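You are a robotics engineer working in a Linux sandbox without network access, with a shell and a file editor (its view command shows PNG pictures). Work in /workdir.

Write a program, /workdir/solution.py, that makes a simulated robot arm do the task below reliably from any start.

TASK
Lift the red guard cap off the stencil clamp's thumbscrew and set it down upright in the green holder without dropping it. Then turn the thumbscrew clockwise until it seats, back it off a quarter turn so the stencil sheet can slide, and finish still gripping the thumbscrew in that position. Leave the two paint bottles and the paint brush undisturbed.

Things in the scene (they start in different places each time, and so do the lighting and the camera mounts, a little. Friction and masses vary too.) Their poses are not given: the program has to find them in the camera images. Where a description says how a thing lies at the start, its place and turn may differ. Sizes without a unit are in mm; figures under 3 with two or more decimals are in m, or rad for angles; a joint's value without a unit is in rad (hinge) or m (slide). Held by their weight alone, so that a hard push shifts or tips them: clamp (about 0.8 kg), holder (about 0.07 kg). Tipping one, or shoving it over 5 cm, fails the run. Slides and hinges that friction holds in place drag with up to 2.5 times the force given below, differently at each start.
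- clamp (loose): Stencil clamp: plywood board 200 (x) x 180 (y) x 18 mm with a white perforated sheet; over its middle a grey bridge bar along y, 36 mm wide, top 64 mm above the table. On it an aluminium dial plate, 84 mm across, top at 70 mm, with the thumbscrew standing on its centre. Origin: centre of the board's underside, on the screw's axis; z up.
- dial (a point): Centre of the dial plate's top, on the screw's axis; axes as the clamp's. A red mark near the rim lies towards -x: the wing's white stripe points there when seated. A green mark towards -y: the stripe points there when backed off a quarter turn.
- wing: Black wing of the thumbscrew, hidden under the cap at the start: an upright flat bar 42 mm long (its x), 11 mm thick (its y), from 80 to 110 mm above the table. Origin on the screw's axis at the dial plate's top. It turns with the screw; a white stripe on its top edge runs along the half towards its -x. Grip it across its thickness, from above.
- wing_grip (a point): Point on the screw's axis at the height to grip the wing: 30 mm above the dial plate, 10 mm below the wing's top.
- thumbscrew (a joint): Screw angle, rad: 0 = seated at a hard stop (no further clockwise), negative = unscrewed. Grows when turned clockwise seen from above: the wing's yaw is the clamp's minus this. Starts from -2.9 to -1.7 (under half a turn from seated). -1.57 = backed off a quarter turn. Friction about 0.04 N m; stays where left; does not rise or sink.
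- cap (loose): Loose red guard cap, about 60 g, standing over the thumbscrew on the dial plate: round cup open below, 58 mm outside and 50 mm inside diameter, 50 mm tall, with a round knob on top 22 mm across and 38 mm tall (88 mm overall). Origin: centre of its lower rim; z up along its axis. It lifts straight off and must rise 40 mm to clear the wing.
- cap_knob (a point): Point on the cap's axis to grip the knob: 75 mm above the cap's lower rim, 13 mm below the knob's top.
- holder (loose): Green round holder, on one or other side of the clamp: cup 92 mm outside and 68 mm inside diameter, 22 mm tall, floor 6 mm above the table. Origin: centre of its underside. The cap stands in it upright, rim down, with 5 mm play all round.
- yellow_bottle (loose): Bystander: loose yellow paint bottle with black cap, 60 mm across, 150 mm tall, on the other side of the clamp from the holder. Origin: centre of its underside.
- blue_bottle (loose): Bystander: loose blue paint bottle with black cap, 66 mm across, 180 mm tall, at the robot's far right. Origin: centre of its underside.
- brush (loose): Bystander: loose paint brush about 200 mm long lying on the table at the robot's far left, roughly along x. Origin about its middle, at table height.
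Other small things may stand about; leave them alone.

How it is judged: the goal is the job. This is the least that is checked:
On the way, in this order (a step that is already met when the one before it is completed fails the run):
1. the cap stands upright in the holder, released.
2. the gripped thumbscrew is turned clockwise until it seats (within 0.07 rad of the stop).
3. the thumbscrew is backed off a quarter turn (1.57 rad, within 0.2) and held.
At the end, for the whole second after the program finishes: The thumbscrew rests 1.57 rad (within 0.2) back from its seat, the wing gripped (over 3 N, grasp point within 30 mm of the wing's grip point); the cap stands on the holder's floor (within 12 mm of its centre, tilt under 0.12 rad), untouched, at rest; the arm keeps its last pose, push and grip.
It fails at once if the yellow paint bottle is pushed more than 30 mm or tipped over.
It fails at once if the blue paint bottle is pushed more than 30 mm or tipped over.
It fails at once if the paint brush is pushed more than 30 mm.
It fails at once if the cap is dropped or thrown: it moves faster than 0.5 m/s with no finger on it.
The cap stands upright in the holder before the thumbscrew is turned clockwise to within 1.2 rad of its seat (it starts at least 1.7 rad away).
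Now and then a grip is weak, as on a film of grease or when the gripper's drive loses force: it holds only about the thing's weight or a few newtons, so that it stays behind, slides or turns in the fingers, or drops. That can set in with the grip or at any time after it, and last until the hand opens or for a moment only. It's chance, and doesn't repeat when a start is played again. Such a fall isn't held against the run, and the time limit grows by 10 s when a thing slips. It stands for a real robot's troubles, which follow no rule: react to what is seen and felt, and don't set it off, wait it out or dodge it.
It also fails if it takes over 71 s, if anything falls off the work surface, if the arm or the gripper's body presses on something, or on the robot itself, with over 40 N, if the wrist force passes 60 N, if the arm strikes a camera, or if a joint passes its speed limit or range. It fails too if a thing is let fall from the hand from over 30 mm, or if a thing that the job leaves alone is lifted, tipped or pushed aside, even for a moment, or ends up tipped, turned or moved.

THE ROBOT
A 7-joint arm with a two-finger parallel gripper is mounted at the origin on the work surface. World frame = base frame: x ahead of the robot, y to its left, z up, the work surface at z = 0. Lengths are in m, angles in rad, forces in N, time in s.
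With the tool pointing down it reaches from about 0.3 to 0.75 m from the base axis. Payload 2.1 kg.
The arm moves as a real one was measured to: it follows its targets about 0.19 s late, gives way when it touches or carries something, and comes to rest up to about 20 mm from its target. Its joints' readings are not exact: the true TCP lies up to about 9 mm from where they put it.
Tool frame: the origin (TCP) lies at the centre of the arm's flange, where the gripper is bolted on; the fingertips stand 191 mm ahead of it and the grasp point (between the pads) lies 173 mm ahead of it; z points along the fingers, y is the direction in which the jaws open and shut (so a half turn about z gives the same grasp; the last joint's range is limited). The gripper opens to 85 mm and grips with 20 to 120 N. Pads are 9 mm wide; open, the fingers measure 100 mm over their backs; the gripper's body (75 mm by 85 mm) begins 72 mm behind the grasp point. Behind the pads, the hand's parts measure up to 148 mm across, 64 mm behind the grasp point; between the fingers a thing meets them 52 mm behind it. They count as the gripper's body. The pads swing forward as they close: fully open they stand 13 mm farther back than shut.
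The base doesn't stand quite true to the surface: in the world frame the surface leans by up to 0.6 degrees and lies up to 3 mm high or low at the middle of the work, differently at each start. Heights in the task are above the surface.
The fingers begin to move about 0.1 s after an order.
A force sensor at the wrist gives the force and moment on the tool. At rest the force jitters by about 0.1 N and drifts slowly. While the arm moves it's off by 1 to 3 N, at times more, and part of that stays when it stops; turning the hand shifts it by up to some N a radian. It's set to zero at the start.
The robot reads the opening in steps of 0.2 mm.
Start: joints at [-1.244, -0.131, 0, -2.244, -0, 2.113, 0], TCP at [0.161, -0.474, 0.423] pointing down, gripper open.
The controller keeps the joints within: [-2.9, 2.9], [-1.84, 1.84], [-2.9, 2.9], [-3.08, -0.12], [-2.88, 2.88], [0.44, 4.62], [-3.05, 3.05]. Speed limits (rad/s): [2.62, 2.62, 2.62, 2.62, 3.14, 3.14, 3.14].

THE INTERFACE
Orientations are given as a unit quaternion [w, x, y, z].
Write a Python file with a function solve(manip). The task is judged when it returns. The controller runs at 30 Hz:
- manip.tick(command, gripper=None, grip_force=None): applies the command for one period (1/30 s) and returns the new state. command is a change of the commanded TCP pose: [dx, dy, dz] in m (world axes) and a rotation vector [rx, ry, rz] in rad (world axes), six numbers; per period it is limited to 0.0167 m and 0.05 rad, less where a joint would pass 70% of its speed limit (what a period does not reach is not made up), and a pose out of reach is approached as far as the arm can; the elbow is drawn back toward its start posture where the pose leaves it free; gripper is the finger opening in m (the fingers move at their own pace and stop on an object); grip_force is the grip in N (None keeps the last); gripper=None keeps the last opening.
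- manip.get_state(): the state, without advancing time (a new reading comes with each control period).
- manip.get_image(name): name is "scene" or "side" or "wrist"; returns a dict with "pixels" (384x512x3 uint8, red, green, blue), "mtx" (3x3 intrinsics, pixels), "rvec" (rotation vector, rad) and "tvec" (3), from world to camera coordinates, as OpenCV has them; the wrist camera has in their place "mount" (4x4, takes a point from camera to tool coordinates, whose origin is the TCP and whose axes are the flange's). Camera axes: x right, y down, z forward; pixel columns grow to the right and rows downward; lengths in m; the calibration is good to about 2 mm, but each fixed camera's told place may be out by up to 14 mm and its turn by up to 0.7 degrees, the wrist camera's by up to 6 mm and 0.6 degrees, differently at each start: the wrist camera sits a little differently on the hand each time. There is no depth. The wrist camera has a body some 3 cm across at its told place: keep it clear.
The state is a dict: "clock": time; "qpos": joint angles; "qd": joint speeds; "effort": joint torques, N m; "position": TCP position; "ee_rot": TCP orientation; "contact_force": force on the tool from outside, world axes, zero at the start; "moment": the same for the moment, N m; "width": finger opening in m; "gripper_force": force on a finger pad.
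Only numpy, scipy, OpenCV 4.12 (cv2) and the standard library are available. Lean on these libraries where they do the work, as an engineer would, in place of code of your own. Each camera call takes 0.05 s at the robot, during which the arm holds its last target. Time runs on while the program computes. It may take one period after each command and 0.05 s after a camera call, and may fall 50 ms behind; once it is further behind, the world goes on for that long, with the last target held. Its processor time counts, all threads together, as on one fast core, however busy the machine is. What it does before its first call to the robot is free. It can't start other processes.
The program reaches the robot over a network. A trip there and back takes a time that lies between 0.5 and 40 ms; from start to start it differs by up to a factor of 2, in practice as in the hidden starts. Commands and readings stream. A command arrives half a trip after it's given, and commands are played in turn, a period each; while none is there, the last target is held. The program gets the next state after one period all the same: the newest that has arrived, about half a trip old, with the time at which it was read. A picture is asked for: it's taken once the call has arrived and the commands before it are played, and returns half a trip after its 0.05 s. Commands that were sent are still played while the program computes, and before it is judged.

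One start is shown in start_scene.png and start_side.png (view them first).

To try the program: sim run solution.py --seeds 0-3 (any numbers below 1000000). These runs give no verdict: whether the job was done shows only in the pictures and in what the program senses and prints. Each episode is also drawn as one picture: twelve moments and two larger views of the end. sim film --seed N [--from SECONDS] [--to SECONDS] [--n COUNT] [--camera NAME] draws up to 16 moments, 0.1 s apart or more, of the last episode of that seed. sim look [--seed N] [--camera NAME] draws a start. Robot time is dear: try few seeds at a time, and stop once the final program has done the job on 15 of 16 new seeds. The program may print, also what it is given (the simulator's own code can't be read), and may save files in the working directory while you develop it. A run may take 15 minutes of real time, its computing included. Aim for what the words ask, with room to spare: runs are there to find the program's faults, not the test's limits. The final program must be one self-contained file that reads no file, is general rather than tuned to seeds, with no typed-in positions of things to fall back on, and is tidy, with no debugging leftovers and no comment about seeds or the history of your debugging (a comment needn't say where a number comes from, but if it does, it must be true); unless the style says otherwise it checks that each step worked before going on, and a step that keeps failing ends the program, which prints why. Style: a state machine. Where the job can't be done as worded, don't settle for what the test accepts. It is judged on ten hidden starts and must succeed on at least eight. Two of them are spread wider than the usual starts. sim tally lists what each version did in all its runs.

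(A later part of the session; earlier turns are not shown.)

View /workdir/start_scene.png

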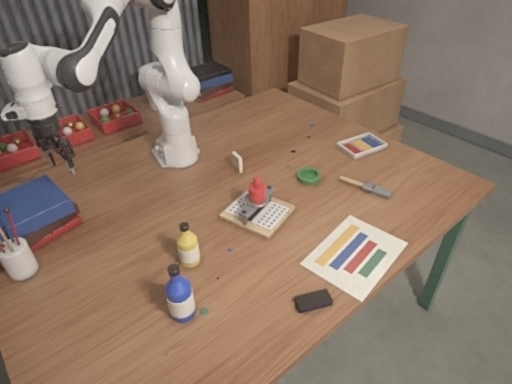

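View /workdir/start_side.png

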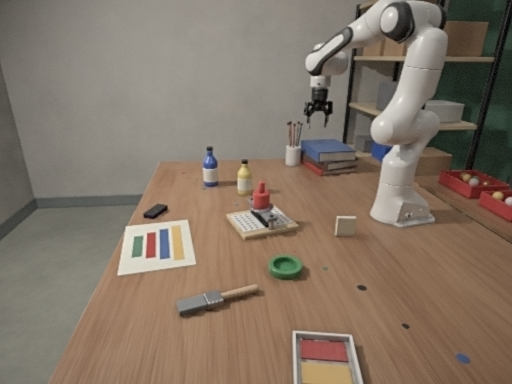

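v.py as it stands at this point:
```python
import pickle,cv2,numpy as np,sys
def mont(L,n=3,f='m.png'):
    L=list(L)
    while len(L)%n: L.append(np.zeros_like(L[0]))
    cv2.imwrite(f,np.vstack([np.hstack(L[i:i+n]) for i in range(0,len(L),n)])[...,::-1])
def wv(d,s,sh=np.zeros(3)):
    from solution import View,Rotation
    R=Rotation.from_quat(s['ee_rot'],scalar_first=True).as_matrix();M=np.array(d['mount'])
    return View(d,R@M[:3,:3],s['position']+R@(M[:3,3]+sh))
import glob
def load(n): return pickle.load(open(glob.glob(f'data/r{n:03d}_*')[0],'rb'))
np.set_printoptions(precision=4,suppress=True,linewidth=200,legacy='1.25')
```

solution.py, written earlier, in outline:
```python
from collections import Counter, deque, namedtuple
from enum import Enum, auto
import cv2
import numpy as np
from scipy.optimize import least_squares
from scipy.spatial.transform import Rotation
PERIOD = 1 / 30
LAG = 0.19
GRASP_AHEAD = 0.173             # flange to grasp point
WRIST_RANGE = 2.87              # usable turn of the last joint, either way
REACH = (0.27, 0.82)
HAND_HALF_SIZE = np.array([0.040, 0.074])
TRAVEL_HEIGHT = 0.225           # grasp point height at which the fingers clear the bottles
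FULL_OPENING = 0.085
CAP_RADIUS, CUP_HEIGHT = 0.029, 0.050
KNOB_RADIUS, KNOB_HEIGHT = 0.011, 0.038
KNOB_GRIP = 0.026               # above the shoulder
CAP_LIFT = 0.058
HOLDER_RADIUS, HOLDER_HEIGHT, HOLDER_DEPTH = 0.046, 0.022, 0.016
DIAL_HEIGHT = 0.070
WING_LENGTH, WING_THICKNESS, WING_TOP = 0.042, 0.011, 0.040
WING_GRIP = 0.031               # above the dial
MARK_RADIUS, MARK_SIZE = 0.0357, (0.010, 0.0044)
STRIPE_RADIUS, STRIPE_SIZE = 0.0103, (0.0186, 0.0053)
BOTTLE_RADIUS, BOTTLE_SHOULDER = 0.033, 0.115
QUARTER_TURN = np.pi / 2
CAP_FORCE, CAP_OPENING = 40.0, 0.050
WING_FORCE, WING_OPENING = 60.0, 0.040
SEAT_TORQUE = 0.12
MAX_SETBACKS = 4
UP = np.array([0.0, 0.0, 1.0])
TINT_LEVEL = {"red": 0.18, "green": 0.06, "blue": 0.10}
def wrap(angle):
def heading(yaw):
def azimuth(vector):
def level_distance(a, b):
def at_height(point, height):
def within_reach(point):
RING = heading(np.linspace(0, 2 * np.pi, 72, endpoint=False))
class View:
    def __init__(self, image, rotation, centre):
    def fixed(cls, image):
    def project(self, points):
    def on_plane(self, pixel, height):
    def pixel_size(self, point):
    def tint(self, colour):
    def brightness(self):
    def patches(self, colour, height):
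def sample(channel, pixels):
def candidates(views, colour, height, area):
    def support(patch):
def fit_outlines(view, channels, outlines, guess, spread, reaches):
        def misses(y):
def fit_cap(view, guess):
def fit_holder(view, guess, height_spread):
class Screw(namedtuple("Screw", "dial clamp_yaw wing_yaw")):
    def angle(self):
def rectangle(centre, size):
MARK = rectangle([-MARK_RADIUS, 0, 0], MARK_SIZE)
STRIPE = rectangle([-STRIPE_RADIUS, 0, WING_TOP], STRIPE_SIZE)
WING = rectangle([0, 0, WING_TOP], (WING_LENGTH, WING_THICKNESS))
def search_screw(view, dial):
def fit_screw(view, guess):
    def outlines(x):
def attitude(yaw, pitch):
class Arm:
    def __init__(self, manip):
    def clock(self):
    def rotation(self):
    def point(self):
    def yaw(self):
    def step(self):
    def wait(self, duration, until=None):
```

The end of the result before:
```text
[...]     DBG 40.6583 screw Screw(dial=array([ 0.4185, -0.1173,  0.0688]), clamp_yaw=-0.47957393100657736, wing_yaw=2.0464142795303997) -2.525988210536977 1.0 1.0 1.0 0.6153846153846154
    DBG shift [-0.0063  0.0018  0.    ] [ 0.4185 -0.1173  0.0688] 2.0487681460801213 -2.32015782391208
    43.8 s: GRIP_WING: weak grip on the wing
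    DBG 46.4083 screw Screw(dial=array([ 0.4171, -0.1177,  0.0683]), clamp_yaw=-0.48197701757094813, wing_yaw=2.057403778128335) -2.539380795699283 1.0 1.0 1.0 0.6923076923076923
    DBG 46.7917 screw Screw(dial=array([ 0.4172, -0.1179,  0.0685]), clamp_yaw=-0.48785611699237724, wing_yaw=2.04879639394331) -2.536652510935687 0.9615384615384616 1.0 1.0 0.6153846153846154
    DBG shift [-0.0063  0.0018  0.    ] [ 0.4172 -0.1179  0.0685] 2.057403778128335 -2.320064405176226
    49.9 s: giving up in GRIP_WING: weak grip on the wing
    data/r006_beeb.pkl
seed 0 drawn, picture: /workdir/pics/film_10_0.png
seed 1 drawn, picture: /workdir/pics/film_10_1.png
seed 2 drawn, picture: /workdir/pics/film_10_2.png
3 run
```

```bash
cd /workdir; python3 -c "
from v import *
from solution import *
def show(k,a,b,st):
  log,ims=load(k); print('run',k)
  for c,g,s,r,t in log[::st]:
    if a<s['clock']<b:
      R=Rotation.from_quat(s['ee_rot'],scalar_first=True); p=s['position']+R.apply([0,0,.173]); y=azimuth(R.apply([1,0,0]))
      print('%.2f'%s['clock'],((p-r[:3])*1000).round(1),'yaw %.3f %.3f'%(r[3],y),s['contact_force'].round(1),s['moment'].round(3),round(s['width'],4),round(s['gripper_force'],1),(t*1000).round(0))
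show(6,30.8,32,2)
show(7,39.8,46,3)
show(7,10.3,13,3)
show(5,29,36.5,4)
"
```

```text
run 6
30.82 [ 1.  -0.4 -0.2] yaw 2.056 2.057 [-3.   1.   0.2] [-0.091  0.028  0.032] 0.04 0.0 [  3.  -1.   7.   1. -26.  14.]
30.88 [ 1.2 -0.6  0.1] yaw 2.056 2.057 [-2.9  1.1 -0.1] [-0.084  0.024  0.031] 0.04 0.0 [  3.  -1.   7.   1. -26.  14.]
30.95 [ 1.3 -0.6  0.3] yaw 2.056 2.057 [-3.1  1.  -0. ] [-0.087  0.03   0.035] 0.04 0.0 [  3.  -1.   7.   1. -26.  13.]
31.02 [ 1.3 -0.6  0.4] yaw 2.056 2.057 [-2.9  0.9  0. ] [-0.083  0.031  0.035] 0.04 0.0 [  2.  -0.   6.   1. -27.  13.]
31.08 [ 1.4 -0.4  0.4] yaw 2.056 2.057 [-3.  1.  0.] [-0.087  0.029  0.033] 0.04 0.0 [  2.  -0.   6.   1. -27.  13.]
31.15 [ 1.4 -0.3  0.5] yaw 2.056 2.057 [-3.   1.3  0. ] [-0.084  0.029  0.031] 0.04 0.0 [  1.  -0.   6.   1. -27.  13.]
31.22 [ 1.3 -0.1  0.4] yaw 2.056 2.057 [-3.  1. -0.] [-0.084  0.018  0.028] 0.04 0.0 [  1.   0.   6.   1. -27.  13.]
31.28 [0.9 0.1 0.2] yaw 2.056 2.057 [-2.9  1.  -0.2] [-0.087  0.025  0.03 ] 0.04 0.0 [  0.   0.   6.   1. -27.  13.]
31.35 [ 0.4  0.2 -0. ] yaw 2.056 2.057 [-3.1  0.8  0. ] [-0.08   0.032  0.033] 0.04 0.0 [  0.   0.   6.   1. -28.  13.]
31.42 [ 0.   0.2 -0.2] yaw 2.056 2.057 [-3.2  1.   0.2] [-0.083  0.029  0.033] 0.04 0.0 [  0.   0.   6.   1. -28.  13.]
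31.48 [-0.2  0.2 -0.3] yaw 2.056 2.057 [-2.9  1.2 -0.3] [-0.097  0.024  0.035] 0.0316 0.0 [  0.   0.   6.   1. -28.  13.]
31.55 [-0.   0.3 -0.2] yaw 2.056 2.057 [ 0.6  3.6 -1.3] [ 0.915 -1.271 -0.   ] 0.0216 2.7 [  0.   0.   6.   1. -28.  13.]
31.62 [0.2 0.2 0.4] yaw 2.056 2.056 [-2.1  1.1 -1.5] [-0.02  -0.322  0.032] 0.0165 58.9 [  0.   0.   6.   1. -28.  13.]
31.68 [0.1 0.2 0.4] yaw 2.056 2.056 [-2.2  0.9 -0.3] [-0.193 -0.154  0.029] 0.0165 58.8 [  0.   0.   6.   1. -28.  13.]
31.75 [ 0.1  0.2 -0. ] yaw 2.057 2.057 [-2.1  0.7 -0.4] [-0.172 -0.148  0.024] 0.0165 58.8 [  0.   0.   6.   1. -28.  13.]
31.82 [ 0.2  0.3 -0. ] yaw 2.057 2.057 [-2.2  1.  -0.5] [-0.158 -0.149  0.028] 0.0165 58.8 [  0.   0.   6.   1. -28.  13.]
31.88 [-0.8  0.5 -0.6] yaw 2.057 2.057 [-3.3  1.4 -0.1] [-0.087  0.044  0.035] 0.0249 0.0 [  0.   0.   6.   1. -28.  13.]
31.95 [-1.1  0.6 -0.8] yaw 2.057 2.057 [-3.1  1.1 -0. ] [-0.093  0.031  0.036] 0.0349 0.0 [  0.   0.   6.   1. -28.  13.]
run 7
39.90 [ 0.7  0.8 -0.1] yaw 1.588 1.592 [ -4.2 -12.2  -0. ] [-0.461  0.212  0.139] 0.04 0.0 [  4.   2.   9.  -6. -20. -19.]
40.00 [0.8 0.5 0.3] yaw 1.588 1.590 [ -4.4 -12.   -0.2] [-0.467  0.217  0.131] 0.04 0.0 [  4.   2.   9.  -6. -20. -19.]
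40.10 [0.9 0.  0.5] yaw 1.588 1.589 [ -4.7 -12.4  -0.3] [-0.479  0.218  0.133] 0.0316 0.0 [  4.   2.   9.  -6. -20. -19.]
40.20 [ 0.8 -0.1  0.8] yaw 1.588 1.589 [ -8.9 -12.7   2.8] [-0.591  1.726  0.143] 0.0172 43.6 [  4.   2.   9.  -6. -20. -19.]
40.30 [ 1.9 -0.1  3. ] yaw 1.588 1.588 [ -4.4 -11.9  -6. ] [-0.47   0.088  0.118] 0.0086 77.2 [  4.   2.   8.  -6. -20. -19.]
40.40 [ 1.4 -0.   2.4] yaw 1.588 1.588 [ -4.6 -12.3  -3.2] [-0.471  0.159  0.125] 0.0086 78.0 [  3.   2.   8.  -6. -20. -19.]
40.55 [1.4 0.  2.3] yaw 1.579 1.588 [ -4.7 -12.4  -0.7] [-0.475  0.244  0.137] 0.0086 78.6 [  3.   2.   8.  -6. -20. -19.]
40.65 [ 1.4 -0.   2.3] yaw 1.552 1.586 [ -4.9 -12.4   0.1] [-0.455  0.265  0.164] 0.0086 78.8 [  3.   2.   8.  -6. -20. -19.]
40.75 [ 1.4 -0.   2.3] yaw 1.509 1.575 [ -5.3 -12.4   0.9] [-0.451  0.366  0.192] 0.0086 79.0 [  3.   2.   8.  -6. -20. -19.]
40.85 [1.4 0.  2.3] yaw 1.452 1.547 [ -6.4 -12.2   1.7] [-0.468  0.568  0.2  ] 0.0086 79.2 [  2.   2.   8.  -6. -20. -19.]
40.95 [ 1.3 -0.   2.3] yaw 1.381 1.504 [ -7.3 -12.6   1.8] [-0.469  0.846  0.208] 0.0086 79.3 [  2.   2.   8.  -6. -20. -19.]
41.05 [1.3 0.  2.3] yaw 1.299 1.447 [ -8.6 -12.5   2.3] [-0.457  1.122  0.21 ] 0.0086 79.4 [  2.   2.   7.  -6. -20. -19.]
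41.15 [1.2 0.1 2.3] yaw 1.207 1.377 [ -9.2 -11.5   2.7] [-0.438  1.056  0.207] 0.0086 79.4 [  1.   2.   7.  -6. -20. -19.]
41.25 [1.1 0.1 2.3] yaw 1.107 1.295 [ -8.9 -11.7   2. ] [-0.404  1.061  0.202] 0.0086 79.4 [  1.   2.   7.  -6. -20. -19.]
41.35 [1.  0.2 2.3] yaw 1.000 1.204 [ -9.  -10.6   2. ] [-0.345  1.065  0.202] 0.0086 79.4 [  1.   2.   7.  -6. -20. -19.]
41.45 [0.9 0.3 2.3] yaw 0.887 1.105 [ -9.  -11.1   1.6] [-0.299  1.096  0.203] 0.0086 79.4 [  1.   2.   7.  -6. -20. -19.]
41.55 [0.8 0.3 2.3] yaw 0.771 0.998 [-10.6 -10.    3.2] [-0.239  1.141  0.198] 0.0086 79.4 [  1.   2.   6.  -6. -20. -19.]
41.65 [0.6 0.5 2.3] yaw 0.653 0.886 [-11.1  -9.4   2. ] [-0.163  1.169  0.191] 0.0086 79.4 [  1.   2.   6.  -6. -20. -19.]
41.75 [0.5 0.6 2.3] yaw 0.533 0.771 [-10.5  -7.6   2.7] [-0.098  1.154  0.186] 0.0086 79.4 [  1.   2.   6.  -6. -20. -19.]
41.85 [0.4 0.7 2.3] yaw 0.415 0.653 [-11.8  -7.5   1.5] [-0.028  0.95   0.177] 0.0086 79.2 [  1.   2.   6.  -6. -20. -19.]
41.95 [0.3 0.9 2.3] yaw 0.298 0.535 [-9.3 -7.2  0.1] [0.05  0.573 0.168] 0.0086 78.8 [  1.   2.   6.  -6. -20. -19.]
42.05 [0.2 1.  2.3] yaw 0.186 0.417 [-8.2 -5.6 -0.2] [0.13 0.54 0.16] 0.0086 78.8 [  1.   2.   5.  -6. -20. -19.]
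42.15 [0.1 1.2 2.3] yaw 0.079 0.302 [-8.4 -4.7  0.1] [0.203 0.514 0.147] 0.0086 78.8 [  1.   2.   5.  -6. -20. -19.]
42.25 [0.1 1.3 2.3] yaw -0.022 0.191 [-7.3 -4.2  0.7] [0.272 0.499 0.144] 0.0086 78.8 [  1.   2.   5.  -6. -20. -19.]
42.35 [0.1 1.4 2.3] yaw -0.113 0.085 [-7.7 -3.4 -0.7] [0.353 0.456 0.137] 0.0086 78.8 [  1.   2.   5.  -6. -20. -19.]
42.45 [0.  1.6 2.3] yaw -0.195 -0.014 [-8.3 -2.8 -0.6] [0.438 0.41  0.129] 0.0086 78.8 [  1.   1.   4.  -6. -20. -19.]
42.55 [0.  1.7 2.3] yaw -0.266 -0.104 [-8.1 -1.9 -0.1] [0.508 0.378 0.117] 0.0086 78.8 [  1.   1.   4.  -6. -20. -19.]
42.65 [0.  1.8 2.3] yaw -0.323 -0.184 [-6.7 -1.8 -0.1] [0.591 0.36  0.111] 0.0086 78.8 [  1.   0.   4.  -6. -20. -19.]
42.75 [0.  1.8 2.3] yaw -0.366 -0.253 [-7.  -0.4 -0.3] [0.659 0.344 0.107] 0.0086 78.9 [  1.  -0.   4.  -6. -20. -19.]
42.85 [0.1 1.9 2.3] yaw -0.393 -0.309 [-6.4  0.3  0.1] [0.721 0.352 0.102] 0.0086 78.9 [  1.  -1.   3.  -6. -20. -19.]
42.95 [0.1 1.9 2.3] yaw -0.402 -0.350 [-6.6  0.8  0.2] [0.821 0.364 0.101] 0.0086 78.9 [  1.  -2.   3.  -6. -20. -19.]
43.05 [0.1 1.9 2.3] yaw -0.414 -0.375 [-6.3  1.3  0.4] [0.94  0.358 0.102] 0.0086 79.0 [  1.  -2.   3.  -6. -20. -19.]
43.15 [0.1 1.9 2.3] yaw -0.426 -0.391 [-6.3  1.5  0.5] [1.018 0.37  0.101] 0.0086 79.0 [  1.  -3.   3.  -6. -20. -19.]
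43.25 [0.1 1.9 2.3] yaw -0.438 -0.405 [-6.5  1.5  0.6] [1.086 0.372 0.086] 0.0086 79.0 [  1.  -3.   3.  -6. -20. -19.]
43.35 [0.1 1.9 2.3] yaw -0.450 -0.418 [-6.4  2.2  0.8] [1.141 0.384 0.088] 0.0086 79.0 [  1.  -4.   3.  -6. -20. -19.]
43.45 [0.1 1.9 2.3] yaw -0.462 -0.431 [-6.4  2.3  0.7] [1.203 0.4   0.093] 0.0086 79.1 [  1.  -4.   2.  -6. -20. -19.]
43.55 [0.1 1.9 2.3] yaw -0.474 -0.443 [-6.5  2.5  0.7] [1.266 0.416 0.1  ] 0.0086 79.1 [  1.  -4.   2.  -6. -20. -19.]
43.65 [0.2 1.9 2.3] yaw -0.486 -0.455 [-6.4  2.4  1.2] [1.247 0.428 0.089] 0.0086 79.1 [  1.  -5.   2.  -6. -20. -19.]
43.75 [0.1 1.9 2.3] yaw -0.498 -0.467 [-6.9  2.5  1.6] [1.257 0.452 0.097] 0.0086 79.2 [  1.  -6.   2.  -6. -20. -19.]
43.85 [0.2 1.9 2.3] yaw -0.510 -0.479 [-6.8  2.6  2.5] [1.273 0.544 0.092] 0.0086 79.4 [  1.  -6.   2.  -6. -20. -19.]
43.95 [0.2 2.  2.2] yaw -0.522 -0.491 [-7.1  2.9  4.2] [1.341 0.682 0.097] 0.0086 79.6 [  1.  -7.   2.  -6. -20. -19.]
44.05 [0.1 1.8 2.2] yaw -0.534 -0.503 [-7.1  2.6  4.3] [1.358 0.678 0.095] 0.0086 79.7 [  1.  -7.   2.  -6. -20. -19.]
44.15 [0.2 1.9 2.2] yaw -0.546 -0.515 [-6.8  3.4  4.3] [1.354 0.685 0.092] 0.0086 79.7 [  1.  -8.   1.  -6. -20. -19.]
44.25 [0.2 1.8 2.2] yaw -0.558 -0.527 [-6.6  3.5  4.3] [1.388 0.71  0.087] 0.0086 79.7 [  1.  -8.   1.  -6. -20. -19.]
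44.35 [0.2 1.8 2.2] yaw -0.569 -0.539 [-7.4  3.8  4. ] [1.432 0.711 0.088] 0.0086 79.7 [  1.  -9.   1.  -6. -20. -19.]
44.45 [0.2 1.8 2.2] yaw -0.581 -0.551 [-7.2  4.6  4.3] [1.448 0.706 0.088] 0.0086 79.7 [  1. -10.   1.  -6. -20. -19.]
44.55 [0.2 1.7 2.2] yaw -0.593 -0.564 [-6.8  4.   4.5] [1.458 0.715 0.096] 0.0086 79.7 [  1. -10.   1.  -6. -20. -19.]
44.65 [0.3 1.5 2.2] yaw -0.605 -0.576 [-6.   2.9  3.9] [1.214 0.565 0.089] 0.0086 79.6 [  1. -10.   1.  -6. -20. -19.]
44.75 [0.7 0.3 2.2] yaw -0.617 -0.588 [-5.4  3.   0.9] [0.995 0.275 0.142] 0.0086 79.3 [  1. -10.   1.  -6. -20. -19.]
44.85 [ 1.1 -1.4  2.2] yaw -0.629 -0.600 [-4.9  3.1  1.5] [0.917 0.226 0.15 ] 0.0086 79.3 [  1. -10.   1.  -6. -20. -19.]
44.95 [ 1.3 -2.6  2.2] yaw -0.641 -0.613 [-4.3  2.6  1.1] [0.812 0.21  0.182] 0.0086 79.5 [  1. -10.   0.  -6. -20. -19.]
45.05 [ 1.5 -3.1  2.2] yaw -0.653 -0.624 [-4.5  1.4  2. ] [0.611 0.229 0.23 ] 0.0086 79.7 [  1. -10.   0.  -6. -20. -19.]
45.15 [ 1.5 -3.4  2.2] yaw -0.665 -0.635 [-4.9  1.   2. ] [0.433 0.208 0.274] 0.0086 79.9 [  1.  -9.   0.  -6. -20. -19.]
45.25 [ 1.6 -3.8  2.2] yaw -0.677 -0.647 [-4.4  1.3  2.4] [0.377 0.222 0.287] 0.0086 80.1 [  0.  -9.  -0.  -6. -20. -19.]
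45.35 [ 1.7 -4.1  2.2] yaw -0.689 -0.658 [-4.3  0.5  2.6] [0.272 0.233 0.302] 0.0086 80.2 [  0.  -8.  -0.  -6. -20. -19.]
45.45 [ 1.8 -4.2  2.2] yaw -0.701 -0.670 [-4.4 -0.   2.5] [0.161 0.224 0.32 ] 0.0086 80.3 [ -0.  -6.  -0.  -6. -20. -19.]
45.55 [ 1.9 -4.2  2.2] yaw -0.713 -0.681 [-4.5 -0.5  3. ] [0.066 0.23  0.323] 0.0086 80.4 [ -1.  -5.  -0.  -6. -20. -19.]
45.65 [ 2.  -4.1  2.2] yaw -0.725 -0.693 [-4.2 -0.3  3.1] [-0.036  0.221  0.334] 0.0086 80.5 [ -1.  -4.  -1.  -6. -20. -19.]
45.75 [ 2.1 -3.9  2.1] yaw -0.736 -0.705 [-4.2 -0.6  3.7] [-0.113  0.234  0.337] 0.0086 80.6 [ -2.  -3.  -1.  -6. -20. -19.]
45.85 [ 2.2 -3.6  2.1] yaw -0.748 -0.717 [-3.7 -1.3  4.4] [-0.16   0.253  0.349] 0.0086 80.8 [ -3.  -2.  -1.  -6. -20. -19.]
45.95 [ 2.3 -3.4  0. ] yaw -0.721 -0.729 [-3.9 -1.4  4.7] [-0.195  0.265  0.356] 0.0086 81.0 [ -3.  -2.  -1.  -6. -20. -19.]
run 7
10.34 [ 0.8 -1.2 -1.7] yaw -1.220 -1.229 [-0.2 -0.2 -0.3] [-0.001 -0.027  0.003] 0.05 0.0 [  0.   4.   7.  18. -11.  -5.]
10.44 [ 1.1 -1.2 -0.7] yaw -1.220 -1.229 [-0.4  0.5  0.1] [ 0.008 -0.017 -0.001] 0.05 0.0 [ -0.   4.   7.  18. -12.  -3.]
10.54 [ 1.4 -1.1  0.1] yaw -1.220 -1.228 [ 0. -0.  0.] [ 0.012 -0.022  0.005] 0.05 0.0 [ -0.   5.   7.  19. -12.  -2.]
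10.64 [ 1.5 -0.8  0.6] yaw -1.220 -1.228 [-0.2 -0.4 -0.1] [ 0.008 -0.013 -0.002] 0.05 0.0 [ -1.   5.   7.  19. -13.  -1.]
10.74 [ 1.5 -0.3  0.7] yaw -1.220 -1.227 [-0.1 -0.2 -0. ] [ 0.016 -0.022 -0.   ] 0.05 0.0 [ -2.   6.   7.  19. -13.   0.]
10.84 [1.5 0.  0.6] yaw -1.220 -1.227 [-0.2  0.  -0.1] [ 0.013 -0.022 -0.005] 0.05 0.0 [ -3.   6.   6.  20. -13.   2.]
10.94 [1.  0.1 0.3] yaw -1.220 -1.227 [-0.  -0.1 -0.2] [ 0.02  -0.024 -0.001] 0.05 0.0 [ -3.   6.   6.  20. -13.   3.]
11.04 [ 0.4  0.1 -0.2] yaw -1.220 -1.227 [-0.1 -0.  -0.1] [ 0.014 -0.026  0.007] 0.05 0.0 [ -4.   6.   6.  20. -14.   4.]
11.14 [-0.   0.1 -0.5] yaw -1.220 -1.227 [-0.6 -0.1 -0.1] [ 0.011 -0.019 -0.004] 0.05 0.0 [ -4.   5.   6.  20. -14.   5.]
11.24 [-0.2  0.1 -0.5] yaw -1.220 -1.227 [-0.2  0.1 -0.4] [ 0.01  -0.015 -0.003] 0.05 0.0 [ -4.   5.   6.  20. -15.   6.]
11.34 [-0.2  0.1 -0.3] yaw -1.220 -1.227 [-0.3  0.1 -0.5] [ 0.002 -0.011 -0.002] 0.0415 0.0 [ -4.   5.   6.  21. -15.   7.]
11.44 [-0.1  0.1  0. ] yaw -1.220 -1.227 [-0.2 -0.2 -0.6] [ 0.005 -0.02   0.003] 0.0266 0.0 [ -3.   5.   6.  21. -15.   8.]
11.54 [0.  0.2 0.8] yaw -1.220 -1.227 [-0.2  0.  -0.7] [ 0.027 -0.005  0.003] 0.0204 39.7 [ -3.   5.   6.  21. -16.   9.]
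11.64 [-0.3  0.2  0.6] yaw -1.220 -1.226 [-0.4 -0.1 -0.2] [ 0.02  -0.019  0.002] 0.0204 39.7 [ -3.   5.   6.  21. -16.  10.]
11.74 [-0.6  0.2 -2.6] yaw -1.220 -1.225 [-0.  -0.1 -0.5] [-0.001 -0.034 -0.002] 0.0204 39.7 [ -3.   5.   6.  21. -16.  11.]
11.84 [ -0.5   0.2 -10.1] yaw -1.220 -1.224 [-0.2 -0.2 -0.9] [ 0.012 -0.023 -0.006] 0.0204 39.7 [ -3.   5.   6.  22. -16.  11.]
11.94 [ -0.1   0.1 -19.2] yaw -1.220 -1.224 [ 0.4  0.1 -1.4] [ 0.013 -0.009  0.001] 0.0204 39.7 [ -3.   5.   6.  22. -16.  12.]
12.04 [  1.4   0.2 -26. ] yaw -1.220 -1.223 [-0.4 -0.1 -1.7] [ 0.013 -0.002 -0.   ] 0.0213 13.3 [ -3.   5.   6.  22. -16.  13.]
12.14 [  2.1   0.3 -13.7] yaw -1.220 -1.223 [ 0.3 -0.2 -1.6] [ 0.011 -0.001  0.001] 0.0199 45.1 [ -3.   5.   8.  22. -14.  13.]
12.24 [1.2 0.3 4.1] yaw -1.220 -1.223 [-0.1  0.5 -0.1] [0.013 0.016 0.008] 0.0199 44.8 [ -4.   4.  10.  22. -11.  14.]
12.34 [ 0.5  0.3 18.6] yaw -1.220 -1.222 [-0.4  0.3  0.5] [0.002 0.034 0.004] 0.0199 44.8 [-4.  4. 11. 22. -8. 14.]
12.44 [-0.4  0.3 25.1] yaw -1.220 -1.221 [-0.7  0.6  0.5] [ 0.004 -0.001 -0.002] 0.0199 44.8 [-4.  4. 10. 22. -4. 14.]
12.54 [-3.4  0.2 22. ] yaw -1.220 -1.221 [-0.1  0.9  0.3] [ 0.007 -0.014 -0.006] 0.0199 44.8 [-4.  4.  7. 22. -2. 14.]
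12.64 [-6.2  0.1 12.8] yaw -1.220 -1.220 [-0.9  0.5 -0.4] [ 0.016  0.001 -0.005] 0.0199 44.9 [-3.  4.  5. 22. -2. 15.]
12.74 [-6.1  0.1  4.7] yaw -1.220 -1.220 [-0.4 -0.2 -0.5] [ 0.017 -0.037 -0.   ] 0.0199 44.9 [-1.  4.  2. 22. -3. 15.]
12.84 [-4.5  0.2 -0.8] yaw -1.220 -1.220 [-2.1  0.1  5.9] [0.056 0.554 0.016] 0.0199 45.8 [ 0.  4.  3. 22. -5. 15.]
12.94 [-4.5  0.3 -0.8] yaw -1.220 -1.220 [-0.2 -0.2 -0. ] [-0.01  -0.024 -0.001] 0.0334 0.0 [ 2.  4.  3. 22. -6. 15.]
run 5
29.02 [2.2 0.9 1. ] yaw 2.290 2.291 [-6.3  5.6  6.7] [-0.261  0.215  0.054] 0.0086 70.3 [  4.  -0.   1.  11. -13.  10.]
29.21 [2.2 0.9 1. ] yaw 2.288 2.291 [-6.2  5.8  2.8] [-0.193  0.149  0.049] 0.0086 69.3 [  3.  -0.   1.  11. -13.  10.]
29.34 [2.2 0.9 1. ] yaw 2.258 2.291 [-6.3  5.7  2.4] [-0.221  0.135  0.043] 0.0086 69.2 [  2.  -0.   1.  11. -13.  10.]
29.48 [2.2 0.9 0.9] yaw 2.193 2.288 [-6.4  6.   2.7] [-0.206  0.105  0.114] 0.0086 69.3 [  0.  -0.   1.  11. -13.  10.]
29.61 [2.1 0.8 0.9] yaw 2.098 2.250 [-5.8  5.7  3.7] [-0.236  0.165  0.144] 0.0086 69.6 [ -1.  -0.   1.  11. -13.  10.]
29.74 [2.1 0.8 0.9] yaw 1.978 2.173 [-5.9  6.5  3.9] [-0.193  0.02   0.151] 0.0086 69.6 [ -2.  -0.   1.  11. -13.  10.]
29.88 [2.  0.8 0.9] yaw 1.841 2.066 [-5.3  7.1  4.1] [-0.124 -0.019  0.163] 0.0086 69.6 [ -3.  -0.   1.  11. -13.  10.]
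30.01 [1.8 0.7 0.9] yaw 1.690 1.939 [-3.9  7.8  3.6] [-0.036 -0.067  0.16 ] 0.0086 69.5 [ -4.  -0.   1.  11. -13.  10.]
30.14 [1.8 0.7 0.9] yaw 1.533 1.795 [-4.   8.1  3.4] [ 0.061 -0.063  0.17 ] 0.0086 69.5 [ -4.  -0.   1.  11. -13.  10.]
30.27 [1.6 0.6 0.9] yaw 1.374 1.642 [-3.4  8.5  3.3] [ 0.141 -0.054  0.183] 0.0086 69.5 [ -5.  -0.   1.  11. -13.  10.]
30.41 [1.5 0.6 0.9] yaw 1.219 1.485 [-1.9  9.3  2.7] [ 0.154 -0.082  0.186] 0.0086 69.5 [ -5.  -0.   1.  11. -13.  10.]
30.54 [1.4 0.7 0.9] yaw 1.074 1.330 [-2.2  8.4  2.6] [ 0.157 -0.101  0.19 ] 0.0086 69.5 [ -5.  -0.   1.  11. -13.  10.]
30.68 [1.2 0.7 0.9] yaw 0.945 1.181 [-1.3  9.   3.4] [ 0.169 -0.107  0.201] 0.0086 69.5 [ -6.  -0.   1.  11. -13.  10.]
30.81 [1.1 0.8 0.9] yaw 0.837 1.046 [-1.5  7.6  3.8] [ 0.184 -0.112  0.193] 0.0086 69.5 [ -6.  -0.   1.  11. -13.  10.]
30.94 [1.1 0.8 0.9] yaw 0.756 0.929 [-0.1  8.1  2.1] [ 0.186 -0.112  0.192] 0.0086 69.5 [ -6.  -0.   1.  11. -13.  10.]
31.07 [1.  0.9 0.9] yaw 0.708 0.837 [0.4 8.5 2.8] [ 0.174 -0.119  0.191] 0.0086 69.5 [ -6.  -0.   1.  11. -13.  10.]
31.21 [1.  0.9 0.9] yaw 0.692 0.775 [0.  9.  2.8] [ 0.197 -0.104  0.187] 0.0086 69.5 [ -6.  -0.   1.  11. -13.  10.]
31.34 [1.  0.9 0.9] yaw 0.676 0.743 [-0.2  8.6  3.1] [ 0.266 -0.081  0.185] 0.0086 69.5 [ -6.  -0.   1.  11. -13.  10.]
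31.48 [1.  0.9 0.9] yaw 0.660 0.723 [0.3 8.9 3.1] [ 0.311 -0.08   0.187] 0.0086 69.5 [ -6.  -0.   1.  11. -13.  10.]
31.61 [0.9 0.9 0.9] yaw 0.644 0.706 [0.  8.7 2.9] [ 0.337 -0.059  0.176] 0.0086 69.6 [ -6.  -0.   1.  11. -13.  10.]
31.74 [0.9 0.9 0.9] yaw 0.629 0.689 [-0.   8.7  3.2] [ 0.362 -0.052  0.193] 0.0086 69.6 [ -6.  -0.   1.  11. -13.  10.]
31.88 [1.  0.9 0.9] yaw 0.613 0.673 [-0.   9.1  3.2] [ 0.388 -0.044  0.192] 0.0086 69.6 [ -6.  -0.   1.  11. -13.  10.]
32.01 [0.9 1.  0.9] yaw 0.597 0.657 [-0.   8.9  2.9] [ 0.418 -0.041  0.187] 0.0086 69.6 [ -6.  -0.   1.  11. -13.  10.]
32.14 [0.9 0.9 0.9] yaw 0.581 0.641 [0.4 9.  2.5] [ 0.435 -0.039  0.191] 0.0086 69.6 [ -6.  -0.   1.  11. -13.  10.]
32.27 [0.9 0.9 0.9] yaw 0.565 0.625 [0.2 8.9 3.1] [ 0.455 -0.029  0.182] 0.0086 69.6 [ -6.  -0.   1.  11. -13.  10.]
32.41 [0.9 0.9 0.9] yaw 0.549 0.609 [0.2 9.6 2.9] [ 0.474 -0.027  0.182] 0.0086 69.6 [ -6.  -0.   1.  11. -13.  10.]
32.54 [0.9 1.  0.9] yaw 0.533 0.594 [0.3 9.4 3. ] [ 0.497 -0.019  0.189] 0.0086 69.6 [ -6.  -0.   1.  11. -13.  10.]
32.67 [0.9 0.9 0.9] yaw 0.517 0.577 [0.2 9.2 2.9] [ 0.512 -0.013  0.181] 0.0086 69.6 [ -6.  -0.   1.  11. -13.  10.]
32.81 [0.9 1.  0.9] yaw 0.501 0.562 [0.5 9.5 3. ] [ 0.52  -0.012  0.187] 0.0086 69.6 [ -6.  -0.   1.  11. -13.  10.]
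32.94 [0.9 0.9 0.9] yaw 0.485 0.546 [0.5 9.6 3.3] [0.539 0.002 0.185] 0.0086 69.6 [ -6.  -0.   1.  11. -13.  10.]
33.08 [0.9 1.  0.9] yaw 0.469 0.531 [0.2 9.  3. ] [0.554 0.    0.28 ] 0.0086 69.9 [ -6.  -0.   1.  11. -13.  10.]
33.21 [ 0.9  0.9 -0. ] yaw 0.527 0.520 [1.1 7.7 2.5] [ 0.113 -0.197  0.329] 0.0086 70.1 [ -6.  -0.   1.  11. -13.  10.]
33.39 [0.9 1.  0. ] yaw 0.542 0.520 [1.2 7.6 2.3] [ 0.094 -0.235  0.328] 0.0086 70.1 [ -6.  -0.   1.  11. -13.  10.]
33.52 [ 0.8  1.  -0. ] yaw 0.583 0.526 [0.6 8.  2.2] [ 0.104 -0.213  0.239] 0.0086 69.7 [ -6.  -0.   1.  11. -13.  10.]
33.66 [0.9 0.9 0. ] yaw 0.647 0.551 [1.2 8.1 2.5] [ 0.055 -0.178  0.027] 0.0086 69.4 [ -6.  -0.   1.  11. -13.  10.]
33.79 [ 0.8  1.  -0. ] yaw 0.731 0.601 [1.5 7.2 2.2] [-0.069 -0.255  0.033] 0.0086 69.4 [ -6.  -0.   1.  11. -13.  11.]
33.92 [ 0.8  0.9 -0. ] yaw 0.831 0.675 [0.8 6.7 2.4] [-0.271 -0.373  0.029] 0.0086 69.3 [ -6.  -0.   1.  11. -13.  13.]
34.06 [ 0.9  0.9 -0. ] yaw 0.945 0.769 [1.3 6.4 2. ] [-0.365 -0.441  0.03 ] 0.0086 69.2 [ -6.  -0.   1.  11. -13.  14.]
34.19 [0.9 0.9 0. ] yaw 1.068 0.877 [0.5 6.6 0.9] [-0.271 -0.491  0.028] 0.0086 69.1 [ -6.  -0.   1.  11. -13.  16.]
34.33 [1.  0.8 0. ] yaw 1.197 0.997 [0.7 7.  1.1] [-0.158 -0.523  0.03 ] 0.0086 68.9 [ -6.  -0.   1.  11. -13.  17.]
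34.46 [1.  0.7 0. ] yaw 1.330 1.124 [0.4 7.8 1.1] [-0.246 -0.486  0.031] 0.0086 69.0 [ -6.  -0.   1.  11. -13.  19.]
34.59 [ 1.   0.7 -0. ] yaw 1.462 1.256 [-0.3  7.4  1.3] [-0.168 -0.479  0.022] 0.0086 69.0 [ -6.  -0.   1.  11. -13.  21.]
34.73 [ 1.   0.7 -0. ] yaw 1.590 1.389 [-1.   7.   1.7] [-0.221 -0.381  0.019] 0.0086 69.1 [ -6.  -0.   1.  11. -13.  22.]
34.86 [ 1.   0.7 -0. ] yaw 1.711 1.519 [-1.4  6.6  1.4] [-0.19  -0.317  0.018] 0.0086 69.2 [ -6.  -0.   1.  11. -13.  23.]
34.99 [1.  0.7 0. ] yaw 1.822 1.645 [-1.9  6.3  2.5] [-0.31  -0.389  0.016] 0.0086 69.3 [ -6.  -0.   1.  11. -13.  25.]
35.12 [ 1.   0.7 -0. ] yaw 1.918 1.760 [-1.9  6.9  2.5] [-0.345 -0.314  0.008] 0.0086 69.4 [ -6.  -0.   1.  11. -13.  26.]
35.26 [ 1.   0.7 -0. ] yaw 1.998 1.864 [-2.9  6.4  2.2] [-0.317 -0.245  0.008] 0.0086 69.5 [ -6.  -0.   1.  11. -13.  27.]
35.39 [ 0.9  0.7 -0. ] yaw 2.056 1.951 [-2.8  7.4  2.2] [-0.301 -0.21  -0.001] 0.0086 69.5 [ -6.  -0.   1.  11. -13.  28.]
35.52 [1.  0.8 0. ] yaw 2.091 2.020 [-2.8  6.4  3. ] [-0.304 -0.236 -0.006] 0.0086 69.5 [ -6.  -0.   1.  11. -13.  29.]
35.66 [ 0.9  0.9 -0. ] yaw 2.099 2.066 [-3.5  6.1  2.7] [-0.403 -0.248 -0.   ] 0.0086 69.6 [ -6.  -0.   1.  11. -13.  30.]
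35.79 [ 0.9  0.8 -0. ] yaw 2.099 2.087 [-3.7  6.   3. ] [-0.432 -0.219 -0.003] 0.0086 69.6 [ -6.  -0.   1.  11. -13.  31.]
35.92 [ 0.9  0.8 -0. ] yaw 2.099 2.094 [-3.8  6.3  3. ] [-0.419 -0.247 -0.001] 0.0086 69.6 [ -6.  -0.   1.  11. -13.  31.]
36.06 [ 0.9  0.9 -0. ] yaw 2.099 2.095 [-3.6  6.2  2.8] [-0.417 -0.248  0.003] 0.0086 69.6 [ -6.  -0.   1.  11. -13.  31.]
36.19 [ 0.9  0.8 -0. ] yaw 2.099 2.096 [-3.7  6.2  2.9] [-0.415 -0.26  -0.006] 0.0086 69.6 [ -6.  -0.   1.  11. -13.  31.]
36.38 [1.  0.8 0. ] yaw 2.099 2.096 [-3.7  6.2  3. ] [-0.422 -0.247 -0.001] 0.0086 69.6 [ -6.  -0.   1.  11. -13.  31.]
```

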